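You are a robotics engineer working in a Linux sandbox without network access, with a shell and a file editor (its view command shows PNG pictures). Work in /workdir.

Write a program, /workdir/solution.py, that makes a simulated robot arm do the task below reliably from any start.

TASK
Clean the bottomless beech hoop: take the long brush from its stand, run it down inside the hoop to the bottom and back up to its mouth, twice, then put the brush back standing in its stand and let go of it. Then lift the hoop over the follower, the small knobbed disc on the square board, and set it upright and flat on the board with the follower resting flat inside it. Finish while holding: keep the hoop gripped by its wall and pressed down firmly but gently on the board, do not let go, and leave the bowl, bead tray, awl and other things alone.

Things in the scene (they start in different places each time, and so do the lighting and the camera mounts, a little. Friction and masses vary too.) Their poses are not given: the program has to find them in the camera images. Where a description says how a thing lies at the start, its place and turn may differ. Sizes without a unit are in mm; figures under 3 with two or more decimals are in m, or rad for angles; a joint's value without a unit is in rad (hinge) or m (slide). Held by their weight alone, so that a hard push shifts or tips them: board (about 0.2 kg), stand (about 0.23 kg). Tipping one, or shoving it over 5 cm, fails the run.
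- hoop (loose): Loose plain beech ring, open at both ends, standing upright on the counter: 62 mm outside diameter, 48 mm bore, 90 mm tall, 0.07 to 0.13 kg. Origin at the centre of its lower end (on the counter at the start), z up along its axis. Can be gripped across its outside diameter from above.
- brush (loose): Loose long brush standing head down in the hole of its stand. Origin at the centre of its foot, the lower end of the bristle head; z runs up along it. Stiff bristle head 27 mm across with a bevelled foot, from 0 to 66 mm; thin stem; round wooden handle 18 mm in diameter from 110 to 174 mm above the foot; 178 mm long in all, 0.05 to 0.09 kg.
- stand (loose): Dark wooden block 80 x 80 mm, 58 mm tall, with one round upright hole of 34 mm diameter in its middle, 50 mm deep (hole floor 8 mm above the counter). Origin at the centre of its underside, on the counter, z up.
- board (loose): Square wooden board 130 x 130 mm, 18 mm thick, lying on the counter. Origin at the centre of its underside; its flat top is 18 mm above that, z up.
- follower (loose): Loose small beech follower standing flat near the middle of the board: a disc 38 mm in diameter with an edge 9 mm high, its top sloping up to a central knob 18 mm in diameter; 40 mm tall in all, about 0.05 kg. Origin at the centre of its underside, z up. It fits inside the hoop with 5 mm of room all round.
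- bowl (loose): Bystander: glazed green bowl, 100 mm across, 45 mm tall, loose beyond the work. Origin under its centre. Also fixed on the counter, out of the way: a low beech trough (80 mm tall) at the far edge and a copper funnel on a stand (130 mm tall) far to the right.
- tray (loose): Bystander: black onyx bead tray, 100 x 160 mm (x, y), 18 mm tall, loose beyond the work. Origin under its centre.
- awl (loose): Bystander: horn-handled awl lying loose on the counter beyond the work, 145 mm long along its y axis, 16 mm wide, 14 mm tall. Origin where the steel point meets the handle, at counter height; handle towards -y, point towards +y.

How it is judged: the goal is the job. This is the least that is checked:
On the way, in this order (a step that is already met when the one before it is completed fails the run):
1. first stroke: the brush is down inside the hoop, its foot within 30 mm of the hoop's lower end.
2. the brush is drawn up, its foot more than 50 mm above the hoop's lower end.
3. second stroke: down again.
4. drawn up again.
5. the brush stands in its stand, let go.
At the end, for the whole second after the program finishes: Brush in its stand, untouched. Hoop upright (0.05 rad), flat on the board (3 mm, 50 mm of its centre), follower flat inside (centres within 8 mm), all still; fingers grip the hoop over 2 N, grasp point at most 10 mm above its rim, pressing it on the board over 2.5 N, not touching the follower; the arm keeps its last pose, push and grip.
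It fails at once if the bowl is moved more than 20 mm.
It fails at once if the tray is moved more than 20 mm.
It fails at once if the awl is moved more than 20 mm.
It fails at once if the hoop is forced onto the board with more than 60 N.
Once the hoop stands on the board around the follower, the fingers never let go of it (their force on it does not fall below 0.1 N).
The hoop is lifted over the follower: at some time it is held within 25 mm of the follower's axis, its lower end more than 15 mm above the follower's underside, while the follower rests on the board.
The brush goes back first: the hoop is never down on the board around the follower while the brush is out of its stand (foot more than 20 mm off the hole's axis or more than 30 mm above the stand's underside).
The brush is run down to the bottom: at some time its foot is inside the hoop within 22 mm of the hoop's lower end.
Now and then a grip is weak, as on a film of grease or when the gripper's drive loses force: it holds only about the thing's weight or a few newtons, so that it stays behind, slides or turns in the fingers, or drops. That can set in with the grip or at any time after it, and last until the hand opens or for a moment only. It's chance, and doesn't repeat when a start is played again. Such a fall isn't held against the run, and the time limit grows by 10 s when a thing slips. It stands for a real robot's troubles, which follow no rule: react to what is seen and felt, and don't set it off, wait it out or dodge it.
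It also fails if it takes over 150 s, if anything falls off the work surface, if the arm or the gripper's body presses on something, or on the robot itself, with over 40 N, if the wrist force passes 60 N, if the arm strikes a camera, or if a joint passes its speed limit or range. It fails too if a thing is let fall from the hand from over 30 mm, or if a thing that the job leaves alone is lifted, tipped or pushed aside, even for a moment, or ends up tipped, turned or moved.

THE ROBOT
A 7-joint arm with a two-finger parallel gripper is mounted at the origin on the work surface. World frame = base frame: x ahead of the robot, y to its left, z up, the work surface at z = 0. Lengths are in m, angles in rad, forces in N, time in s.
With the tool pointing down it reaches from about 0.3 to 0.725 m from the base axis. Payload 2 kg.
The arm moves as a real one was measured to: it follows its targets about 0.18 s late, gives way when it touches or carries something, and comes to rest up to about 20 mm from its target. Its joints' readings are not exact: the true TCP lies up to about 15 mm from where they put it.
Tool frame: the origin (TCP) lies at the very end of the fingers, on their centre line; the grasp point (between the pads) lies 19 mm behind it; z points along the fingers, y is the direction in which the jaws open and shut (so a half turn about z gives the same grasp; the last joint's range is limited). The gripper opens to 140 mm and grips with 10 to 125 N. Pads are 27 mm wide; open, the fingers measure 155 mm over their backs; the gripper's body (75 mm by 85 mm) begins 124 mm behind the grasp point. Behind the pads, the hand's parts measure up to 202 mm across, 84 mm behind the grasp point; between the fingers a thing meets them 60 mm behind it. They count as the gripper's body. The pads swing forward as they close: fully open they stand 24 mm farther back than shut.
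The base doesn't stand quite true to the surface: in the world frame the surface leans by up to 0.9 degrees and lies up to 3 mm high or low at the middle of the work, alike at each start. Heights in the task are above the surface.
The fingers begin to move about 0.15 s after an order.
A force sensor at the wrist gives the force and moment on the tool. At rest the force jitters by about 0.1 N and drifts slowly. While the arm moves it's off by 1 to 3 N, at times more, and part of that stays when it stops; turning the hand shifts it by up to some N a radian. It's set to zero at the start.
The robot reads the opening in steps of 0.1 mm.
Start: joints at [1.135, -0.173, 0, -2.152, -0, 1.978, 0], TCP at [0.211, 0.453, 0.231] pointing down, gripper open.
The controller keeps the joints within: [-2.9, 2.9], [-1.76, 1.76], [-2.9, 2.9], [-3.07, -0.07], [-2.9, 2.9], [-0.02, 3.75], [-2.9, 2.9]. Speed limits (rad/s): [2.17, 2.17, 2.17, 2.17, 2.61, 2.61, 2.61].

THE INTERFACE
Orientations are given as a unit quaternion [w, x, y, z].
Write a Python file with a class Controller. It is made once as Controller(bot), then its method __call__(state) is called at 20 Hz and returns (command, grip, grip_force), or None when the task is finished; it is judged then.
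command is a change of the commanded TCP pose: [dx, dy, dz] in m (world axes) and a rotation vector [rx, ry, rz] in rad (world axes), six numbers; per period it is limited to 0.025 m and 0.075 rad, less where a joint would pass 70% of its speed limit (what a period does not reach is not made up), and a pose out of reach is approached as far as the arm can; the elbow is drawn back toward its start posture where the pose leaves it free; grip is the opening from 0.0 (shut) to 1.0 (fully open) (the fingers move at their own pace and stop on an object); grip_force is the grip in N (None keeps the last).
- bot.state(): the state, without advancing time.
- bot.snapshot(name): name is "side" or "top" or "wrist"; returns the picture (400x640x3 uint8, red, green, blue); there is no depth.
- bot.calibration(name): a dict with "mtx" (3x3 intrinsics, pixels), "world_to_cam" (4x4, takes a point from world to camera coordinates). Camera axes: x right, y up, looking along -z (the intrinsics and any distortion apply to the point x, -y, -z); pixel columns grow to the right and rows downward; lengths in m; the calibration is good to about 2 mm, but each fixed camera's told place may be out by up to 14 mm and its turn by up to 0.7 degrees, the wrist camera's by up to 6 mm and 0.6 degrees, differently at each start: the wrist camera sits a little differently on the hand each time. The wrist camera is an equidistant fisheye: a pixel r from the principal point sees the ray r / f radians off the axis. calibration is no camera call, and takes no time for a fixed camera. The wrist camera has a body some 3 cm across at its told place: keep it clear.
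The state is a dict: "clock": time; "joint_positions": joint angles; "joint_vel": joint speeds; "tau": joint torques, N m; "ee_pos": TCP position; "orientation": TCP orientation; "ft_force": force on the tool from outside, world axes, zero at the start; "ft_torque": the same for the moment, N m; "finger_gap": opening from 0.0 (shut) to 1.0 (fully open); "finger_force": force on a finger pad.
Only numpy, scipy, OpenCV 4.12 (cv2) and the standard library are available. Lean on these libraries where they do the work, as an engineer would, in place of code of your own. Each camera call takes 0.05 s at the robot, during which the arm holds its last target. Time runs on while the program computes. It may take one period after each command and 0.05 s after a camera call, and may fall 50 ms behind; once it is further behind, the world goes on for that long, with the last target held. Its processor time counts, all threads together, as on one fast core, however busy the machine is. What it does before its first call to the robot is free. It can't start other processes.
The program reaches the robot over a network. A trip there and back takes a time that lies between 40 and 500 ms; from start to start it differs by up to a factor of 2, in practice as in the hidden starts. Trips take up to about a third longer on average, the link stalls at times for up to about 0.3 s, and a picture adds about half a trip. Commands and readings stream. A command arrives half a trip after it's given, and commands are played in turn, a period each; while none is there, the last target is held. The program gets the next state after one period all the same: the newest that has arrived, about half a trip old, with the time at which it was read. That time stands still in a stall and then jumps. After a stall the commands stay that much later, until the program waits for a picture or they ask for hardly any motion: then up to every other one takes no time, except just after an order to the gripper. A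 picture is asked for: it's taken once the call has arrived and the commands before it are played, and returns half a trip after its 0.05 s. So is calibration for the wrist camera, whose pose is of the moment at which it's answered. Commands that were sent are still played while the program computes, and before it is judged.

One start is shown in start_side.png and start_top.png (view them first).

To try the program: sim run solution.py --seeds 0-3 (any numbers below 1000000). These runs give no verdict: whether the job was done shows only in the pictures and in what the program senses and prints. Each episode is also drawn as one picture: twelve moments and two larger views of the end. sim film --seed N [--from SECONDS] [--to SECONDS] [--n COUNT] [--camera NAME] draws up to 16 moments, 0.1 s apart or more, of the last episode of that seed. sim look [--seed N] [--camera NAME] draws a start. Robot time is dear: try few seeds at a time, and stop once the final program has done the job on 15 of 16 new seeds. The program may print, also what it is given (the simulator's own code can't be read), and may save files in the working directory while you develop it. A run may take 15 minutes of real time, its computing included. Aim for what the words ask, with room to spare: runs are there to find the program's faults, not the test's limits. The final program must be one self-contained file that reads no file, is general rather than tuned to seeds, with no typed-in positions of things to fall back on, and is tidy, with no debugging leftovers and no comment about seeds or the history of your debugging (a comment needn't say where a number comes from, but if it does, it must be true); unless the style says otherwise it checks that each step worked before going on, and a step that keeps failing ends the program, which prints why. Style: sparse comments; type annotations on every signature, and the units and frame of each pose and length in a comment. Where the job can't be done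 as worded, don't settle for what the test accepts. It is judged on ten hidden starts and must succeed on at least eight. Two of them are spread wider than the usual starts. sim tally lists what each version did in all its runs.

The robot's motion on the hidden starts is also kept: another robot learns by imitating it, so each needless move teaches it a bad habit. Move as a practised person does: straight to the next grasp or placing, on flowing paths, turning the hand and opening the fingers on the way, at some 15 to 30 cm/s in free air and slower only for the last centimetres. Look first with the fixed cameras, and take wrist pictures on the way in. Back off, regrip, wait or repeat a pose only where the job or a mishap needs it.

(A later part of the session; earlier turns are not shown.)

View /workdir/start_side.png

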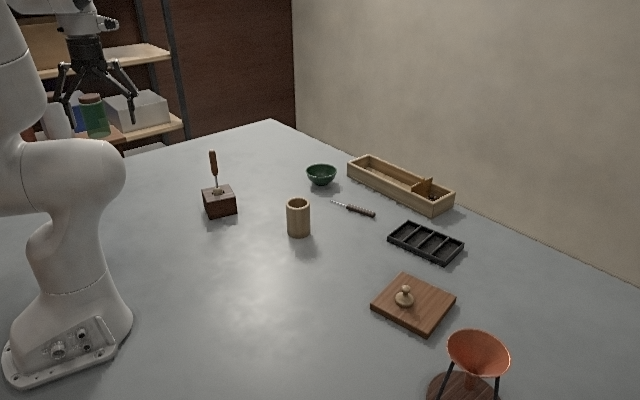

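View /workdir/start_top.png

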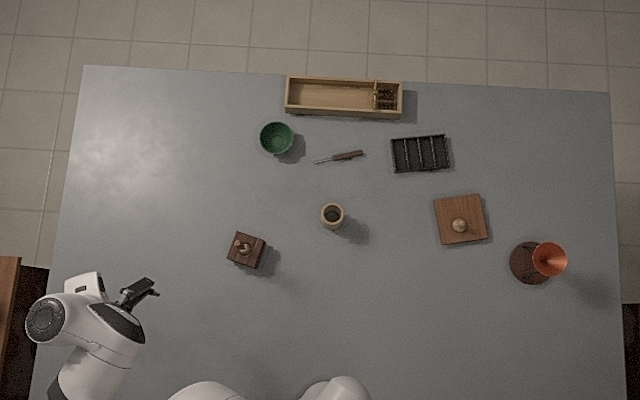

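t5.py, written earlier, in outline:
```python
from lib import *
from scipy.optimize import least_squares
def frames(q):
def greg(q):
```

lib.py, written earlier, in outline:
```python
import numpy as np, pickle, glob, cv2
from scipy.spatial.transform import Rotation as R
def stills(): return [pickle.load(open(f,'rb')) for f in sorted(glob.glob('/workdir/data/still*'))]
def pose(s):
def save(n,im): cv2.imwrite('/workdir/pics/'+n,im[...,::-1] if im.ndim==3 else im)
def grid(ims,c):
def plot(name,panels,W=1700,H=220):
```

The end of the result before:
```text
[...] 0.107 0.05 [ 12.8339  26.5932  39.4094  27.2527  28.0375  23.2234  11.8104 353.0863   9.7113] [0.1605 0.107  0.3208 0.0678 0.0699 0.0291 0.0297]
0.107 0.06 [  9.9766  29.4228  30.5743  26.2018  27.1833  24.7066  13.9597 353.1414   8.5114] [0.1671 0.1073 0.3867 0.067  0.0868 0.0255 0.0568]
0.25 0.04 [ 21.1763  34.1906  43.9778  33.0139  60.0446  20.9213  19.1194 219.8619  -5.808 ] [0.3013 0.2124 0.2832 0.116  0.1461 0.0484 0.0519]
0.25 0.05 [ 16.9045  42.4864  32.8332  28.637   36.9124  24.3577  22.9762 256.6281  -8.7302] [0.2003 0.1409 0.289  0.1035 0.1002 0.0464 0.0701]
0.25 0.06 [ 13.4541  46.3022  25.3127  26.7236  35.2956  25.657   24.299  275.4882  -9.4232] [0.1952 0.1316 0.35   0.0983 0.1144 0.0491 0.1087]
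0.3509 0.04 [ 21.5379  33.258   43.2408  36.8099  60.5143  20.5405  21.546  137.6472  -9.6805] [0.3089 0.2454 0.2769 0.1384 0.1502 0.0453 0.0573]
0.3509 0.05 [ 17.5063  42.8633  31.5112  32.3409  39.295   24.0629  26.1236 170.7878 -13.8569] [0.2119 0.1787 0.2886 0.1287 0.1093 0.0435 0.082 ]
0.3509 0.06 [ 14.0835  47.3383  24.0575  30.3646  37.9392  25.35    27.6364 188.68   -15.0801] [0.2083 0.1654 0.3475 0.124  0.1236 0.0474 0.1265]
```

```bash
cd /workdir; sed -i '/^for tz/,$d' t5.py; cat > t6.py <<'E'
from t5 import *
Kq=np.array([40,30,50,25,35,25,10.]);Kx=np.array([400,400,400,15,15,15.]);Dq=np.array([4,6,5,5,3,2,1.]);Dx=np.array([37,37,37,2,2,2.])
FL=np.eye(4);FL[2,3]=.107
for k,w in [(.05,[0,0,1,0,0,0,0]),(.045,[0,0,1,0,0,0,0]),(.04,[0,0,1,0,0,0,0]),(.04,[0,1,1,1,1,1,1]),(.05,[0,1,1,1,1,1,1]),(.05,[0,0,1,0,0,0,0])]:
  P=[]
  for log,dl in zip(L,(14,12)):
    Q=targets(log,k,np.array(w));S=[];A=[];b=[];V=[]
    for i in range(dl+5,len(log)):
        s=log[i][0];q=s['joint_positions'];e=Q[i-dl]-q;J=fk(q,FL)[1];v=s['joint_vel']
        sp=(np.diag(Kq)+J.T*Kx@J)@e-(np.diag(Dq)+J.T*Dx@J)@v;V.append(v)
        ok=np.ptp([l[1] for l in log[i-dl-4:i-dl+3]],axis=0).max()<1e-6
        S.append(sp if ok else sp*0)
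        if ok and abs(v).max()<.03:A.append(greg(q));b.append(s['tau']-sp)
    A=np.vstack(A);b=np.hstack(b);x=np.linalg.lstsq(A,b,rcond=1e-7)[0];print(k,w,(A@x-b).reshape(-1,7).std(0))
    S=np.clip(S,-2.5,2.5);t=np.arange(dl+5,len(log))*.05
    P+=[('246',[(t,S[:,i]) for i in (1,3,5)]),('1357',[(t,S[:,i]) for i in (0,2,4,6)])]
plot('a.png',P,H=350)
E
python3 t6.py
```

View /workdir/pics/a.png

```text
0.05 [0, 0, 1, 0, 0, 0, 0] [0.4094 0.0369 0.4143 0.0484 0.1267 0.0143 0.0246]
0.05 [0, 0, 1, 0, 0, 0, 0] [0.3254 0.0831 0.2707 0.0327 0.1267 0.0307 0.0997]
0.045 [0, 0, 1, 0, 0, 0, 0] [0.4599 0.1072 0.3591 0.0342 0.084  0.0268 0.0231]
0.045 [0, 0, 1, 0, 0, 0, 0] [0.257  0.0572 0.2269 0.0448 0.0597 0.0172 0.035 ]
0.04 [0, 0, 1, 0, 0, 0, 0] [0.5964 0.2479 0.3633 0.037  0.1284 0.0505 0.0502]
0.04 [0, 0, 1, 0, 0, 0, 0] [0.2483 0.0496 0.2629 0.0726 0.1207 0.0375 0.0659]
0.04 [0, 1, 1, 1, 1, 1, 1] [0.3465 0.0828 0.3579 0.0354 0.0869 0.0235 0.0187]
0.04 [0, 1, 1, 1, 1, 1, 1] [0.3253 0.0782 0.2607 0.041  0.0811 0.0176 0.0533]
0.05 [0, 1, 1, 1, 1, 1, 1] [0.4724 0.1722 0.4594 0.0698 0.1601 0.0297 0.0533]
0.05 [0, 1, 1, 1, 1, 1, 1] [0.4709 0.1378 0.3833 0.0478 0.2411 0.0602 0.1908]
0.05 [0, 0, 1, 0, 0, 0, 0] [0.4094 0.0369 0.4143 0.0484 0.1267 0.0143 0.0246]
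0.05 [0, 0, 1, 0, 0, 0, 0] [0.3254 0.0831 0.2707 0.0327 0.1267 0.0307 0.0997]
```

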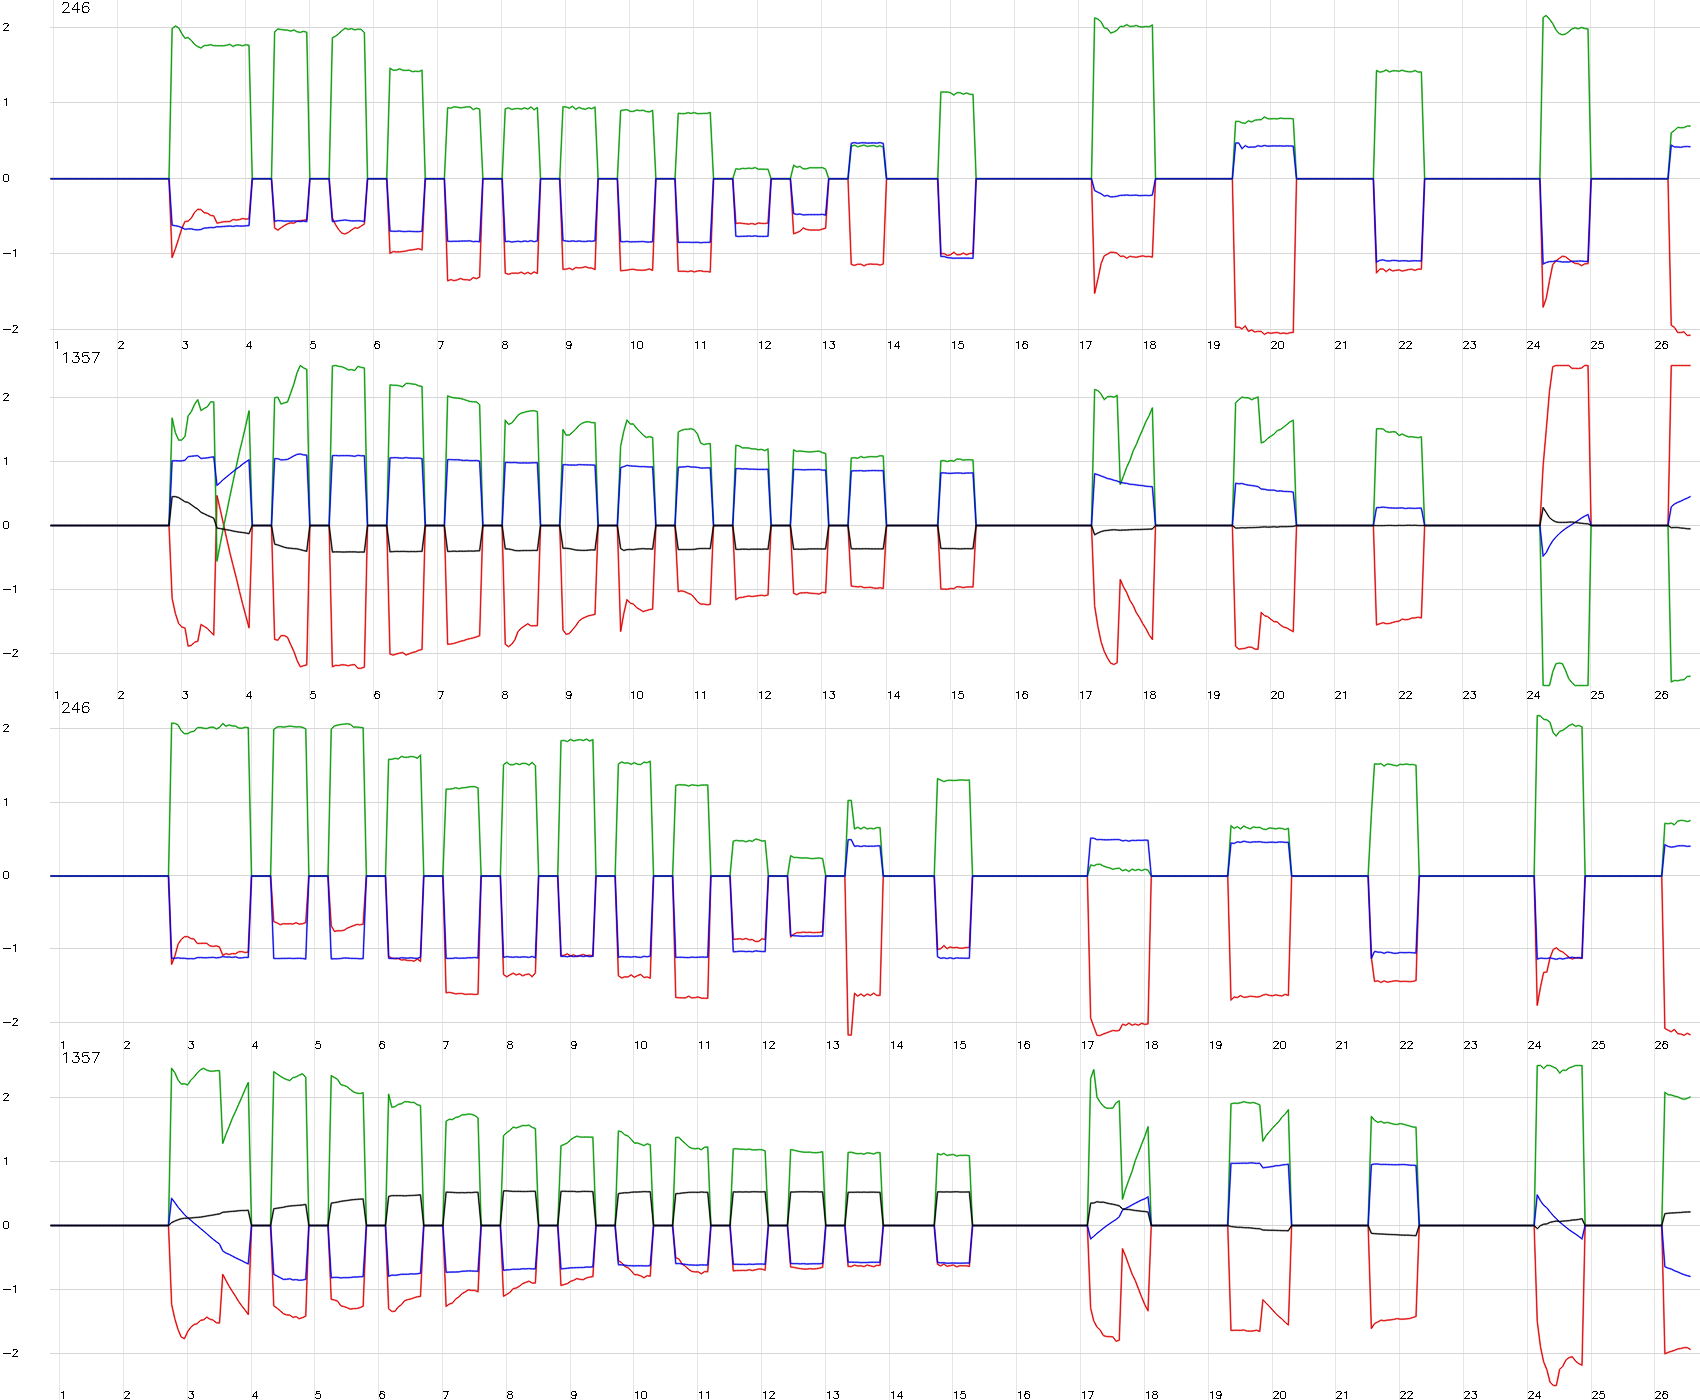

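```bash
cd /workdir; python3 -c "
from lib import *
M=[pickle.load(open(f,'rb'))[1] for f in sorted(glob.glob('data/mot*'))]
def c(im,x,y,r=85): 
    im=cv2.copyMakeBorder(im,r,r,r,r,0); return cv2.resize(im[y:y+2*r,x:x+2*r],(600,600),interpolation=cv2.INTER_CUBIC)
save('a.png',grid([c(M[0][5][1],550,90),c(M[0][6][1],115,65),c(M[0][3][1],345,215,55),c(M[0][6][1],355,265,40),c(M[1][5][1],115,300,35),c(M[1][5][1],342,218,55)],3))
"
```

View /workdir/pics/a.png

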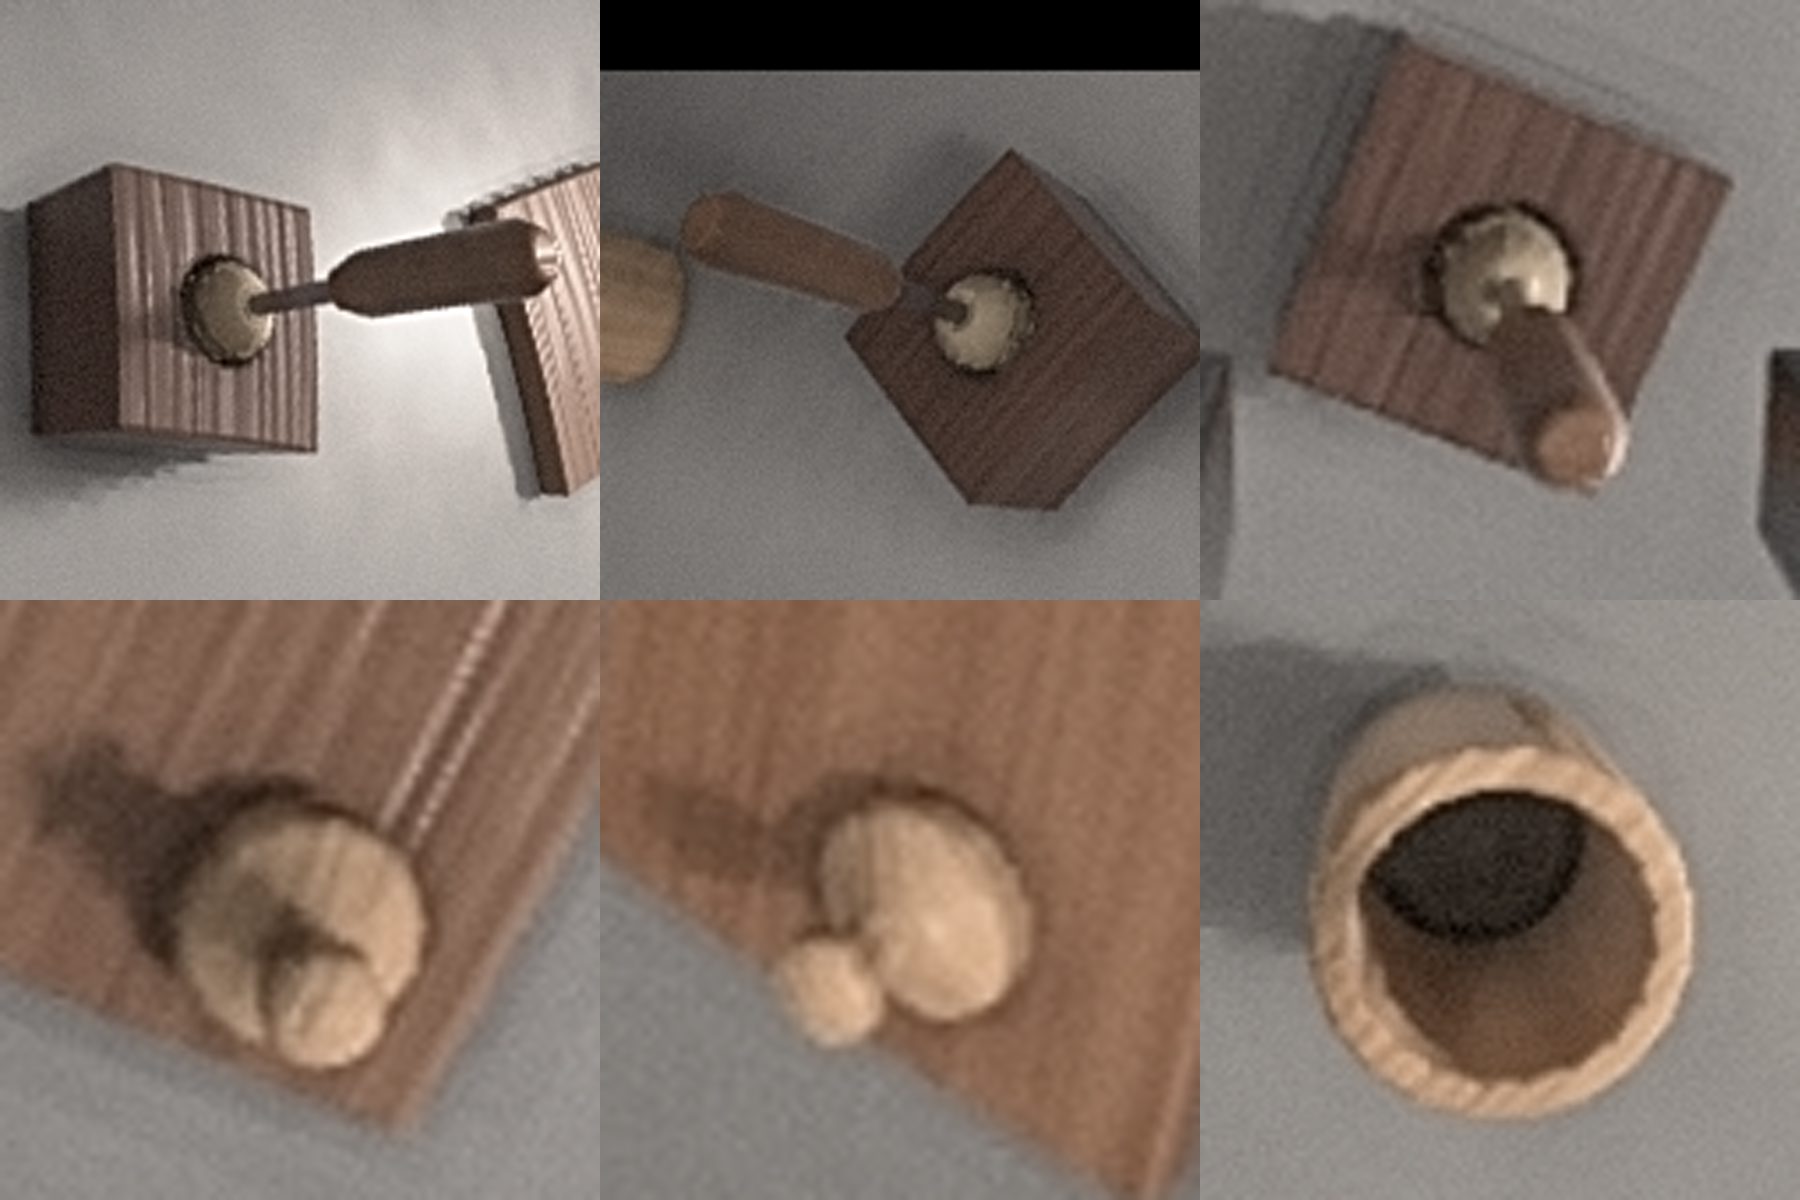

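```bash
cd /workdir; mkdir -p src; cat > src/10_vision.py <<'E'
"""Brush out the hoop, put the brush back, then hold the hoop down on the board around the follower.

Units are m, rad, N and s. A pose is a 4x4 matrix from a thing's own frame to the world (robot base)
frame, unless its comment names another frame. Cameras look along their +z, x right, y down.
"""
from collections.abc import Generator, Sequence
from dataclasses import dataclass
from typing import Any

import cv2
import numpy as np
from scipy.spatial.transform import Rotation

cv2.setNumThreads(1)

Array = np.ndarray
UP = np.array([0.0, 0.0, 1.0])

# Sizes, m, each along the z axis of the thing's own frame.
HOOP_HEIGHT = 0.090
STAND_HEIGHT = 0.058
HOLE_FLOOR = 0.008
BOARD_HEIGHT = 0.018
FOLLOWER_HEIGHT = 0.040
BRUSH_LENGTH = 0.178
MAX_OPENING = 0.140  # m, along tool y


class Failure(Exception):
    """A step that cannot be completed."""


def make_pose(position: Sequence[float] | Array, rotvec: Sequence[float] | Array = (0, 0, 0)) -> Array:
    """Pose from a position (m) and a rotation vector (rad), both in the parent frame."""
    pose = np.eye(4)
    pose[:3, :3] = cv2.Rodrigues(np.array(rotvec, float))[0]
    pose[:3, 3] = position
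    return pose


def transform(pose: Array, points: Array) -> Array:
    """Points (m) from the pose's own frame to its parent frame."""
    return points @ pose[:3, :3].T + pose[:3, 3]


def unit(vectors: Array) -> Array:
    return vectors / (np.linalg.norm(vectors, axis=-1, keepdims=True) + 1e-12)


# ---------------------------------------------------------------------------------------- shapes
# All lengths are in m, in the shape's own frame. edges() gives points and tangents of the edges
# that face an eye; contains() tells which points lie inside.

def line_points(start: Array, end: Array, spacing: float) -> Array:
    """Rows of point and tangent along a straight edge."""
    count = max(1, round(np.linalg.norm(end - start) / spacing))
    along = (np.arange(count)[:, None] + 0.5) / count
    return np.hstack([start + along * (end - start), np.tile(unit(end - start), (count, 1))])


def circle_points(radius: float, height: float, spacing: float) -> Array:
    """Rows of point and tangent along a circle about z."""
    angle = np.linspace(0, 2 * np.pi, max(8, round(2 * np.pi * radius / spacing)), endpoint=False)
    cos, sin = np.cos(angle), np.sin(angle)
    return np.column_stack([radius * cos, radius * sin, np.full_like(cos, height), -sin, cos, 0 * cos])


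class Block:
    """A square block with its origin under its centre, and perhaps a round hole in its top."""

    def __init__(self, width: float, height: float, hole_radius: float = 0.0) -> None:
        self.half, self.height, self.hole_radius = width / 2, height, hole_radius

    def edges(self, eye: Array) -> Array:
        corners = self.half * np.array([[1, -1, 0], [1, 1, 0], [-1, 1, 0], [-1, -1, 0.0]])
        facing = np.array([eye[0], eye[1], -eye[0], -eye[1]]) > self.half
        top, spacing = self.height * UP, self.half / 10
        rows = []
        for i in range(4):
            a, b = corners[i], corners[(i + 1) % 4]
            rows.append(line_points(a + top, b + top, spacing * (2 if facing[i] else 1)))
            if facing[i]:
                rows.append(line_points(a, b, spacing))
            if facing[i] != facing[i - 1]:
                rows.append(line_points(a, a + top, spacing))
        if self.hole_radius:
            rows.append(circle_points(self.hole_radius, self.height, spacing))
        return np.vstack(rows)

    def contains(self, points: Array) -> Array:
        x, y, z = np.moveaxis(points, -1, 0)
        return ((np.maximum(abs(x), abs(y)) < self.half - 0.001) & (z < self.height - 0.001)
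                & (x * x + y * y >= self.hole_radius ** 2))


class Turned:
    """A solid of revolution about z, from its outline: (radius, height) in mm, anticlockwise."""

    def __init__(self, outline_mm: list[tuple[float, float]], spacing: float) -> None:
        self.outline = np.array(outline_mm, float) / 1000
        self.spacing = spacing
        self.height = self.outline[:, 1].max()
        self.normals = unit(np.roll(self.outline, -1, 0) - self.outline)[:, ::-1] * [1, -1]
        self.circles = [circle_points(r, z, spacing) for r, z in self.outline]
        section = np.zeros((400, 80), np.uint8)  # 0.5 mm cells
        cv2.fillPoly(section, [np.round(self.outline * 2000).astype(np.int32) + [0, 2]], 1)
        self.section = cv2.erode(section, np.ones((3, 3), np.uint8)).astype(bool)

    def edges(self, eye: Array) -> Array:
        rows = []
        eye_radius, eye_angle = np.hypot(*eye[:2]) + 1e-9, np.arctan2(eye[1], eye[0])
        for i, (r, z) in enumerate(self.outline):
            normal, before = self.normals[i], self.normals[i - 1]
            if r > 0:
                circle = self.circles[i]
                sight = np.column_stack([circle[:, :2] @ eye[:2] / r - r, eye[2] - circle[:, 2]])
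                front, front_before = sight @ normal > 0, sight @ before > 0
                sharp = normal @ before < 0.3
                rows.append(circle[front | front_before if sharp else front != front_before])
            r_next, z_next = self.outline[(i + 1) % len(self.outline)]
            if normal[0] > 0.1:
                cos = (r - normal[1] / normal[0] * (eye[2] - z)) / eye_radius
                for angle in eye_angle + np.array([1, -1]) * np.arccos(cos) if abs(cos) < 1 else []:
                    out = np.array([np.cos(angle), np.sin(angle), 0])
                    rows.append(line_points(r * out + z * UP, r_next * out + z_next * UP, 2 * self.spacing))
        return np.vstack(rows)

    def contains(self, points: Array) -> Array:
        row = np.clip(points[..., 2] * 2000 + 2.5, 0, 399).astype(int)
        column = np.clip(np.hypot(points[..., 0], points[..., 1]) * 2000 + 0.5, 0, 79).astype(int)
        return self.section[row, column]


def tip_setback(opening: float) -> float:
    """How far (m) the finger tips stand behind the TCP at an opening (m): they swing on a 0.1 m link."""
    def reach(gap: float) -> float:
        return float(np.sqrt(0.1 ** 2 - (gap / 2 - 0.005) ** 2))
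    return reach(0.0) - reach(opening)


class Hand:
    """The gripper at an opening, in the tool frame; its edges are those of the two pads."""

    def __init__(self, opening: float) -> None:
        self.inner, self.tip = opening / 2, -tip_setback(opening)

    def edges(self, eye: Array) -> Array:
        near = np.sign(eye[0]) * 0.0135
        inner, outer, tip, root = self.inner, self.inner + 0.0075, self.tip, self.tip - 0.035
        path = np.array([[near, outer, root], [near, outer, tip], [near, inner, tip],
                         [-near, inner, tip], [-near, inner, root]])
        return np.vstack([line_points(a * side, b * side, 0.002)
                          for side in ([1, 1, 1], [1, -1, 1]) for a, b in zip(path, path[1:])])

    def contains(self, points: Array) -> Array:
        x, y, back = abs(points[..., 0]), abs(points[..., 1]) - self.inner, self.tip - points[..., 2]
        pads = (x < 0.016) & (y > -0.002) & (y < 0.011) & (back > -0.003)
        links = (x < 0.021) & (y > -0.005 - 0.8 * (back - 0.05)) & (y < 0.04) & (back > 0.05)
        return (pads | links) & (back < 0.2)


Shape = Block | Turned | Hand
STAND = Block(0.080, STAND_HEIGHT, 0.017)
BOARD = Block(0.130, BOARD_HEIGHT)
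HOOP = Turned([(24, 0), (31, 0), (31, 90), (24, 90)], 0.004)
FOLLOWER = Turned([(0, 0), (19, 0), (19, 9), (6, 20), (5, 25), (8.5, 29), (9, 33), (7.5, 38), (4, 40), (0, 40)], 0.0025)
BRUSH = Turned([(0, 0), (9, 0), (13.5, 6), (13.5, 58), (9, 64), (3, 66), (3, 100), (6, 102), (9, 110), (9, 174),
                (6, 178), (0, 178)], 0.002)


# ---------------------------------------------------------------------------------------- vision

class View:
    """A picture and the camera that took it."""

    def __init__(self, image: Array, intrinsics: Array, pose: Array, fisheye: bool) -> None:
        self.intrinsics, self.pose, self.fisheye = intrinsics, pose, fisheye
        rgb = cv2.GaussianBlur(image.astype(np.float32), (0, 0), 0.7)
        mix = np.array([[0.3, 0.5, 0.2], [3.0, -3.0, 0], [0, 2.0, -2.0]], np.float32)
        self.colours = cv2.transform(cv2.log(rgb + 30), mix)  # brightness, redness, yellowness

    def project(self, points: Array) -> Array:
        """Pixels of world points (m)."""
        local = (points - self.pose[:3, 3]) @ self.pose[:3, :3]
        if self.fisheye:
            radius = np.hypot(local[..., :1], local[..., 1:2]) + 1e-12
            plane = local[..., :2] / radius * np.arctan2(radius, local[..., 2:])
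        else:
            plane = local[..., :2] / local[..., 2:]
        return plane * self.intrinsics[0, 0] + self.intrinsics[:2, 2]

    def at_height(self, pixels: Array, height: float) -> Array:
        """World points (m) at a world height (m) that a fixed camera sees at these pixels."""
        plane = (pixels - self.intrinsics[:2, 2]) / self.intrinsics[0, 0]
        rays = np.insert(plane, 2, 1.0, axis=-1) @ self.pose[:3, :3].T
        return self.pose[:3, 3] + rays * (height - self.pose[2, 3]) / rays[..., 2:]

    def sample(self, pixels: Array) -> Array:
        return cv2.remap(self.colours, pixels.astype(np.float32), None, cv2.INTER_LINEAR,
                         borderMode=cv2.BORDER_REPLICATE)

    def contrast(self, pixels: Array, normals: Array) -> Array:
        """Colour step across an edge, for a 2-D array of pixels."""
        step = self.sample(pixels + 0.75 * normals) - self.sample(pixels - 0.75 * normals)
        return np.sqrt(np.einsum("ijk,ijk->ij", step, step))


@dataclass
class Body:
    shape: Shape
    pose: Array


@dataclass
class Fit:
    pose: Array
    support: float  # share of the visible outline that lies on an edge in the picture


def visible_edges(view: View, body: Body, others: Sequence[Body]) -> Array:
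    """Points (m) and tangents of the body's unhidden edges, in its own frame."""
    eye = transform(np.linalg.inv(body.pose), view.pose[:3, 3])
    edges = body.shape.edges(eye)
    pixels = view.project(transform(body.pose, edges[:, :3]))
    edges = edges[((pixels > 4) & (pixels < np.array(view.colours.shape[1::-1]) - 5)).all(axis=1)]
    rays = edges[:, None, :3] + unit(eye - edges[:, :3])[:, None] * np.arange(0.004, 0.36, 0.006)[:, None]
    hidden = np.zeros(len(edges), bool)
    for other in [body, *others] if isinstance(body.shape, Turned) else others:
        hidden |= other.shape.contains(transform(np.linalg.inv(other.pose) @ body.pose, rays)).any(axis=1)
    return edges[~hidden]


def project_edges(view: View, poses: Array, edges: Array) -> tuple[Array, Array]:
    """Pixels and image normals of the edges, for a stack of poses."""
    turn, shift = poses[:, :3, :3].transpose(0, 2, 1), poses[:, None, :3, 3]
    pixels = view.project(edges[:, :3] @ turn + shift)
    ahead = view.project((edges[:, :3] + 0.001 * edges[:, 3:]) @ turn + shift)
    return pixels, unit(ahead - pixels)[..., ::-1] * [1, -1]


def displaced(pose: Array, change: Array) -> Array:
    """The pose shifted (m) and turned (rad) about its own origin, along its own axes."""
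    return pose @ make_pose(change[:3], change[3:])


def search(view: View, body: Body, others: Sequence[Body], radius: float) -> Array:
    """The pose within a radius (m, in the body's xy plane) whose outline best meets the picture's edges."""
    edges = visible_edges(view, body, others)
    if len(edges) < MIN_EDGE_POINTS:
        return body.pose
    edges = edges[::max(1, len(edges) // 50)]
    step = 1.5 * np.linalg.norm(body.pose[:3, 3] - view.pose[:3, 3]) / view.intrinsics[0, 0]
    ticks = step * np.arange(-int(radius / step), int(radius / step) + 1)
    shifts = np.stack(np.meshgrid(ticks, ticks), -1).reshape(-1, 2)
    shifts = shifts[np.hypot(*shifts.T) <= radius]
    pixels, normals = project_edges(view, np.array([body.pose, body.pose @ make_pose([0.001, 0, 0]),
                                                    body.pose @ make_pose([0, 0.001, 0])]), edges)
    moved = pixels[0] + (1000 * shifts @ (pixels[1:] - pixels[0]).reshape(2, -1)).reshape(len(shifts), -1, 2)
    score = np.tanh(view.contrast(moved, normals[0]) / 0.25).mean(axis=1)
    return body.pose @ make_pose([*shifts[score.argmax()], 0])


MIN_EDGE_POINTS = 12


def fit(view: View, body: Body, others: Sequence[Body], spread: Sequence[float], radius: float = 0.0) -> Fit:
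    """Pull the body's outline onto the picture's edges.

    spread: how far off its pose may be, along (m) and about (rad) its own axes. radius: see search().
    """
    start = search(view, body, others, radius) if radius else body.pose
    spread = np.array(spread)
    change, support = np.zeros(6), 0.0
    for turn, reach in enumerate((4.0, 3.0, 2.0, 2.0, 1.5, 1.5)):  # pixels
        pose = displaced(start, change)
        if turn % 3 == 0:
            edges = visible_edges(view, Body(body.shape, pose), others)
            if len(edges) < MIN_EDGE_POINTS:
                return Fit(body.pose, 0.0)
        nudged = [displaced(start, change + 1e-4 * axis) for axis in np.eye(6)]
        pixels, normals = project_edges(view, np.array([pose, *nudged]), edges)
        slope = np.einsum("kni,ni->nk", pixels[1:] - pixels[0], normals[0]) / 1e-4 * spread
        offset, strength = nearest_edges(view, pixels[0], normals[0], reach)
        trust = np.clip((strength - 0.04) / 0.12, 0, 1)
        step = np.zeros(6)
        for _ in range(4):
            weight = trust / (1 + ((offset - slope @ step) / (0.3 * reach)) ** 2) ** 2
            step = np.linalg.solve(slope.T * weight @ slope + np.eye(6), slope.T @ (weight * offset) - change / spread)
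        support = float(np.mean(trust * (abs(offset - slope @ step) < 0.8)))
        change = change + step * spread
    return Fit(displaced(start, change), support)


def nearest_edges(view: View, pixels: Array, normals: Array, reach: float) -> tuple[Array, Array]:
    """Offset (pixels, along the normal) and contrast of the best edge near each pixel."""
    offsets = np.arange(-reach - 1, reach + 1.01, 0.5)
    profile = view.contrast(pixels[:, None] + offsets[:, None] * normals[:, None], normals[:, None])
    left, middle, right = profile[:, :-2], profile[:, 1:-1], profile[:, 2:]
    peaks = middle * ((middle >= left) & (middle > right))
    best = (peaks * np.exp(-0.5 * (offsets[1:-1] / reach) ** 2)).argmax(axis=1)
    a, b, c, strength = (values[np.arange(len(best)), best] for values in (left, middle, right, peaks))
    return offsets[1:-1][best] + np.clip(0.25 * (c - a) / np.maximum(2 * b - a - c, 1e-6), -0.25, 0.25), strength


def wooden_blobs(view: View) -> list[Array]:
    """Outlines (pixels) of the wooden things within the arm's reach, in the top camera's picture."""
    warmth = view.colours[..., 1] / 3 + view.colours[..., 2] / 4
    rows, columns = np.mgrid[0:warmth.shape[0]:8, 0:warmth.shape[1]:8]
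    counter = np.median(warmth[::8, ::8][in_reach(view.at_height(np.stack([columns, rows], -1), 0.0))])
    mask = cv2.morphologyEx((warmth > counter + 0.055).astype(np.uint8), cv2.MORPH_CLOSE, np.ones((2, 2), np.uint8))
    outlines = [c[:, 0] for c in cv2.findContours(mask, cv2.RETR_EXTERNAL, cv2.CHAIN_APPROX_NONE)[0]]
    return [c for c in outlines if len(c) > 30 and in_reach(view.at_height(c, 0.04)).any()]


def in_reach(points: Array) -> Array:
    """Which world points (m) lie ahead of the robot and within its reach."""
    distance = np.hypot(points[..., 0], points[..., 1])
    return (distance > 0.28) & (distance < 0.77) & (points[..., 0] > 0.1)


def find_things(view: View) -> dict[Shape, Array]:
    """Poses of the stand, the hoop and the board, from the top camera."""
    mask = np.zeros(view.colours.shape[:2], np.uint8)
    cv2.fillPoly(mask, wooden_blobs(view), 1)
    depth = cv2.distanceTransform(mask, cv2.DIST_L2, 5)
    count, _, _, centres = cv2.connectedComponentsWithStats(
        ((depth > 6) & (depth >= cv2.dilate(depth, np.ones((21, 21), np.uint8)) - 0.5)).astype(np.uint8))
    candidates = []
    for centre in centres[1:]:
        place = view.at_height(centre, 0.04)
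        half_width = depth[round(centre[1]), round(centre[0])] * np.linalg.norm(
            place - view.pose[:3, 3]) / view.intrinsics[0, 0]
        for shape, expected in ((BOARD, 0.065), (STAND, 0.040), (HOOP, 0.031)):
            if in_reach(place) and -0.012 < half_width - expected < 0.016:
                origin = view.at_height(centre, shape.height / 2) * [1, 1, 0]
                found = fit(view, Body(shape, best_yaw(view, shape, origin)), [], ON_COUNTER, 0.014)
                candidates.append((found.support, shape, found.pose))
    things: dict[Shape, Array] = {}
    for support, shape, pose in sorted(candidates, key=lambda c: -c[0]):
        if shape not in things and support > 0.4 and all(
                np.linalg.norm(pose[:2, 3] - other[:2, 3]) > 0.06 for other in things.values()):
            things[shape] = pose
    find_things.c = candidates  # DEV
    return things


ON_COUNTER = (0.01, 0.01, 1e-4, 1e-4, 1e-4, 0.1)


def best_yaw(view: View, shape: Shape, origin: Array) -> Array:
    """Pose at a world position (m), turned so that a block's top edges best meet the picture's."""
    if not isinstance(shape, Block):
        return make_pose(origin)
    poses = np.array([make_pose(origin, yaw * UP) for yaw in np.arange(0, np.pi / 2, 0.08)])
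    pixels, normals = project_edges(view, poses, shape.edges(UP))
    contrast = np.max([view.contrast(pixels + d * normals, normals) for d in (-2, -1, 0, 1, 2)], axis=0)
    return poses[np.tanh(contrast / 0.5).mean(axis=1).argmax()]
E
cat > vis.py <<'E'
from lib import *
exec(open('src/10_vision.py').read())
FLIP=np.diag([1,-1,-1,1.])
def fixed(im,c): v=View(im,c['mtx'],np.linalg.inv(c['world_to_cam'])@FLIP,False); v.im=im; return v
def overlay(view,bodies,center,r=50,S=400,others=()):
    c=np.round(view.project(center)).astype(int); k=S/(2*r)
    im=cv2.warpAffine(view.im,np.array([[k,0,S/2-k*c[0]],[0,k,S/2-k*c[1]]]),(S,S),flags=cv2.INTER_CUBIC)
    for b,col in zip(bodies,[(0,255,0),(0,200,255),(255,255,0),(255,0,255)]):
        e=visible_edges(view,b,[o for o in list(bodies)+list(others) if o is not b])
        for p in view.project(transform(b.pose,e[:,:3])):
            cv2.circle(im,tuple(np.round(((p-c)*k+S/2)*8).astype(int)),9,col,-1,cv2.LINE_AA,3)
    return im
E
cat > t7.py <<'E'
from vis import *
import time
ims=[];pads=[];CH=[]
for d in stills():
    t=time.process_time();v=fixed(d['top'],d['top_cal']);th=find_things(v);t=time.process_time()-t
    N={BOARD:'B',STAND:'S',HOOP:'H'}
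    print(round(t,3),[(N[s],round(a,2),'*' if th.get(s) is p else '') for a,s,p in find_things.c],[round(np.linalg.norm(th[a][:2,3]-th[b][:2,3]),3) for a,b in((STAND,HOOP),(STAND,BOARD),(HOOP,BOARD))])
    b=th[BOARD]@make_pose([0,0,.018]); f=fit(v,Body(FOLLOWER,b),[],ON_COUNTER,.05)
    print('   foll',round(f.support,2),(np.linalg.inv(b)@f.pose)[:2,3])
    ims+=[overlay(v,[Body(s,th[s])]+([Body(FOLLOWER,f.pose)] if s is BOARD else []),th[s][:3,3],36,220) for s in (STAND,HOOP,BOARD)]
    M=np.linalg.inv(pose(d['s']))@np.linalg.inv(d['wrist_cal']['world_to_cam'])@FLIP
    w=View(d['wrist'],d['wrist_cal']['mtx'],M,True);w.im=d['wrist']
    f=fit(w,Body(Hand(.14),np.eye(4)),[],(.003,.003,.003,.005,.005,.005),.01)
    CH.append(np.r_[f.pose[:3,3]*1e3,np.degrees(R.from_matrix(f.pose[:3,:3]).as_rotvec()),f.support])
    pads+=[overlay(w,[Body(Hand(.14),f.pose)],np.array([0,s*.075,-.04]),35,400) for s in(-1,1)]
CH=np.array(CH);print(CH,CH.mean(0),CH.std(0),tip_setback(.14))
save('a.png',grid(ims,9));save('b.png',grid(pads[:8],4))
E
python3 t7.py
```

View /workdir/pics/a.png

View /workdir/pics/b.png

```text
0.081 [('S', 0.82, '*'), ('H', 0.31, ''), ('S', 0.28, ''), ('H', 0.93, '*'), ('B', 0.8, '*'), ('B', 0.24, '')] [np.float64(0.263), np.float64(0.269), np.float64(0.53)]
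   foll 0.68 [0.0013 0.0002]
0.063 [('B', 0.71, '*'), ('S', 0.22, ''), ('H', 0.87, '*'), ('S', 0.93, '*'), ('B', 0.18, '')] [np.float64(0.621), np.float64(0.347), np.float64(0.293)]
   foll 0.68 [-0.0084 -0.0183]
0.081 [('B', 0.7, '*'), ('S', 0.84, '*'), ('H', 0.37, ''), ('S', 0.18, ''), ('H', 0.91, '*'), ('B', 0.22, '')] [np.float64(0.351), np.float64(0.646), np.float64(0.319)]
   foll 0.73 [ 0.0179 -0.0275]
0.067 [('S', 0.19, ''), ('H', 0.86, '*'), ('S', 0.71, '*'), ('H', 0.36, ''), ('B', 0.63, '*'), ('B', 0.2, '')] [np.float64(0.285), np.float64(0.595), np.float64(0.31)]
   foll 0.69 [ 0.0127 -0.0057]
0.09 [('S', 0.23, ''), ('H', 0.77, '*'), ('B', 0.9, '*'), ('S', 0.78, '*'), ('H', 0.4, ''), ('B', 0.19, '')] [np.float64(0.235), np.float64(0.281), np.float64(0.504)]
   foll 0.56 [0.0397 0.0335]
0.083 [('S', 0.67, '*'), ('H', 0.37, ''), ('S', 0.18, ''), ('H', 0.91, '*'), ('B', 0.21, ''), ('B', 0.83, '*')] [np.float64(0.485), np.float64(0.301), np.float64(0.243)]
   foll 0.8 [0.0113 0.0014]
0.083 [('B', 0.71, '*'), ('S', 0.6, '*'), ('H', 0.31, ''), ('S', 0.17, ''), ('H', 0.76, '*'), ('B', 0.21, '')] [np.float64(0.378), np.float64(0.284), np.float64(0.196)]
   foll 0.67 [ 0.0058 -0.0027]
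0.082 [('S', 0.22, ''), ('H', 0.77, '*'), ('B', 0.66, '*'), ('S', 0.86, '*'), ('H', 0.39, ''), ('B', 0.2, '')] [np.float64(0.566), np.float64(0.202), np.float64(0.391)]
   foll 0.64 [ 0.0248 -0.0002]
0.073 [('S', 0.84, '*'), ('H', 0.38, ''), ('S', 0.33, ''), ('H', 0.83, '*'), ('B', 0.85, '*'), ('B', 0.2, '')] [np.float64(0.439), np.float64(0.249), np.float64(0.205)]
   foll 0.66 [0.0016 0.018 ]
0.085 [('S', 0.69, '*'), ('H', 0.29, ''), ('S', 0.19, ''), ('H', 0.89, '*'), ('B', 0.58, '*'), ('B', 0.2, '')] [np.float64(0.396), np.float64(0.196), np.float64(0.56)]
   foll 0.72 [-0.0156  0.0033]
0.079 [('S', 0.68, '*'), ('H', 0.34, ''), ('S', 0.23, ''), ('H', 0.88, '*'), ('B', 0.86, '*'), ('B', 0.2, '')] [np.float64(0.587), np.float64(0.298), np.float64(0.379)]
   foll 0.61 [0.0255 0.0137]
0.083 [('S', 0.21, ''), ('H', 0.87, '*'), ('S', 0.82, '*'), ('H', 0.31, ''), ('B', 0.76, '*'), ('B', 0.24, '')] [np.float64(0.375), np.float64(0.311), np.float64(0.673)]
   foll 0.79 [-0.018   0.0132]
0.072 [('B', 0.69, '*'), ('S', 0.26, ''), ('H', 0.9, '*'), ('S', 0.87, '*'), ('H', 0.43, ''), ('B', 0.21, '')] [np.float64(0.592), np.float64(0.204), np.float64(0.421)]
   foll 0.59 [0.0119 0.0052]
0.075 [('S', 0.28, ''), ('H', 0.86, '*'), ('S', 0.71, '*'), ('H', 0.39, ''), ('B', 0.78, '*'), ('B', 0.19, ''), ('B', 0.2, '')] [np.float64(0.419), np.float64(0.237), np.float64(0.2)]
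   foll 0.64 [-0.0051 -0.0155]
0.077 [('S', 0.86, '*'), ('H', 0.31, ''), ('B', 0.66, '*'), ('S', 0.17, ''), ('H', 0.77, '*'), ('B', 0.12, ''), ('B', 0.16, '')] [np.float64(0.271), np.float64(0.226), np.float64(0.47)]
   foll 0.59 [ 0.0053 -0.0106]
0.08 [('S', 0.66, '*'), ('H', 0.45, ''), ('B', 0.85, '*'), ('S', 0.28, ''), ('H', 0.8, '*'), ('B', 0.18, ''), ('B', 0.18, '')] [np.float64(0.154), np.float64(0.371), np.float64(0.479)]
   foll 0.6 [0.0083 0.0275]
[[ 4.4523  4.2358 -3.8261 -0.0717  0.017  -0.1294  0.5741]
 [ 5.2887 -1.7598 -2.4963  0.0257  0.0095  0.0484  0.5   ]
 [ 5.1068 -1.5314 -1.1722 -0.0783 -0.0051 -0.1808  0.5   ]
 [ 0.6283  0.1409  1.6228 -0.1256  0.007  -0.246   0.5833]
 [ 1.9324  0.3233 -5.2137 -0.0645  0.0171 -0.109   0.5741]
 [-2.1545 -1.3097 -0.7094  0.0974 -0.0172  0.2161  0.5741]
 [ 5.1583 -5.6826  2.1217 -0.0387  0.0213 -0.048   0.4307]
 [ 2.4171  1.5481 -4.3893 -0.0816  0.0442 -0.1908  0.5741]
 [ 1.0076 -1.2854  0.159   0.0067  0.0197 -0.0048  0.4537]
 [ 2.4773  1.1411 -2.6481  0.0225  0.0382 -0.0453  0.5   ]
 [ 5.3466  4.1926  0.3605 -0.0936  0.0106 -0.1278  0.5741]
 [ 6.7711 -2.163  -1.0646  0.1157 -0.0004  0.1242  0.5741]
 [ 2.1259 -2.7029 -3.1599 -0.0428 -0.0065 -0.1248  0.4836]
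 [ 0.5442  1.4926 -4.559  -0.0925  0.0062 -0.1788  0.4888]
 [ 3.132   8.2997  1.4272  0.0669  0.0219  0.0751  0.3572]
 [ 4.0028 -0.7976 -3.3966  0.1629  0.0023  0.2762  0.5278]] [ 3.0148  0.2589 -1.684  -0.012   0.0116 -0.0403  0.5168] [2.2625 3.1928 2.2859 0.0834 0.0154 0.1472 0.0632] 0.023881501009337572
```

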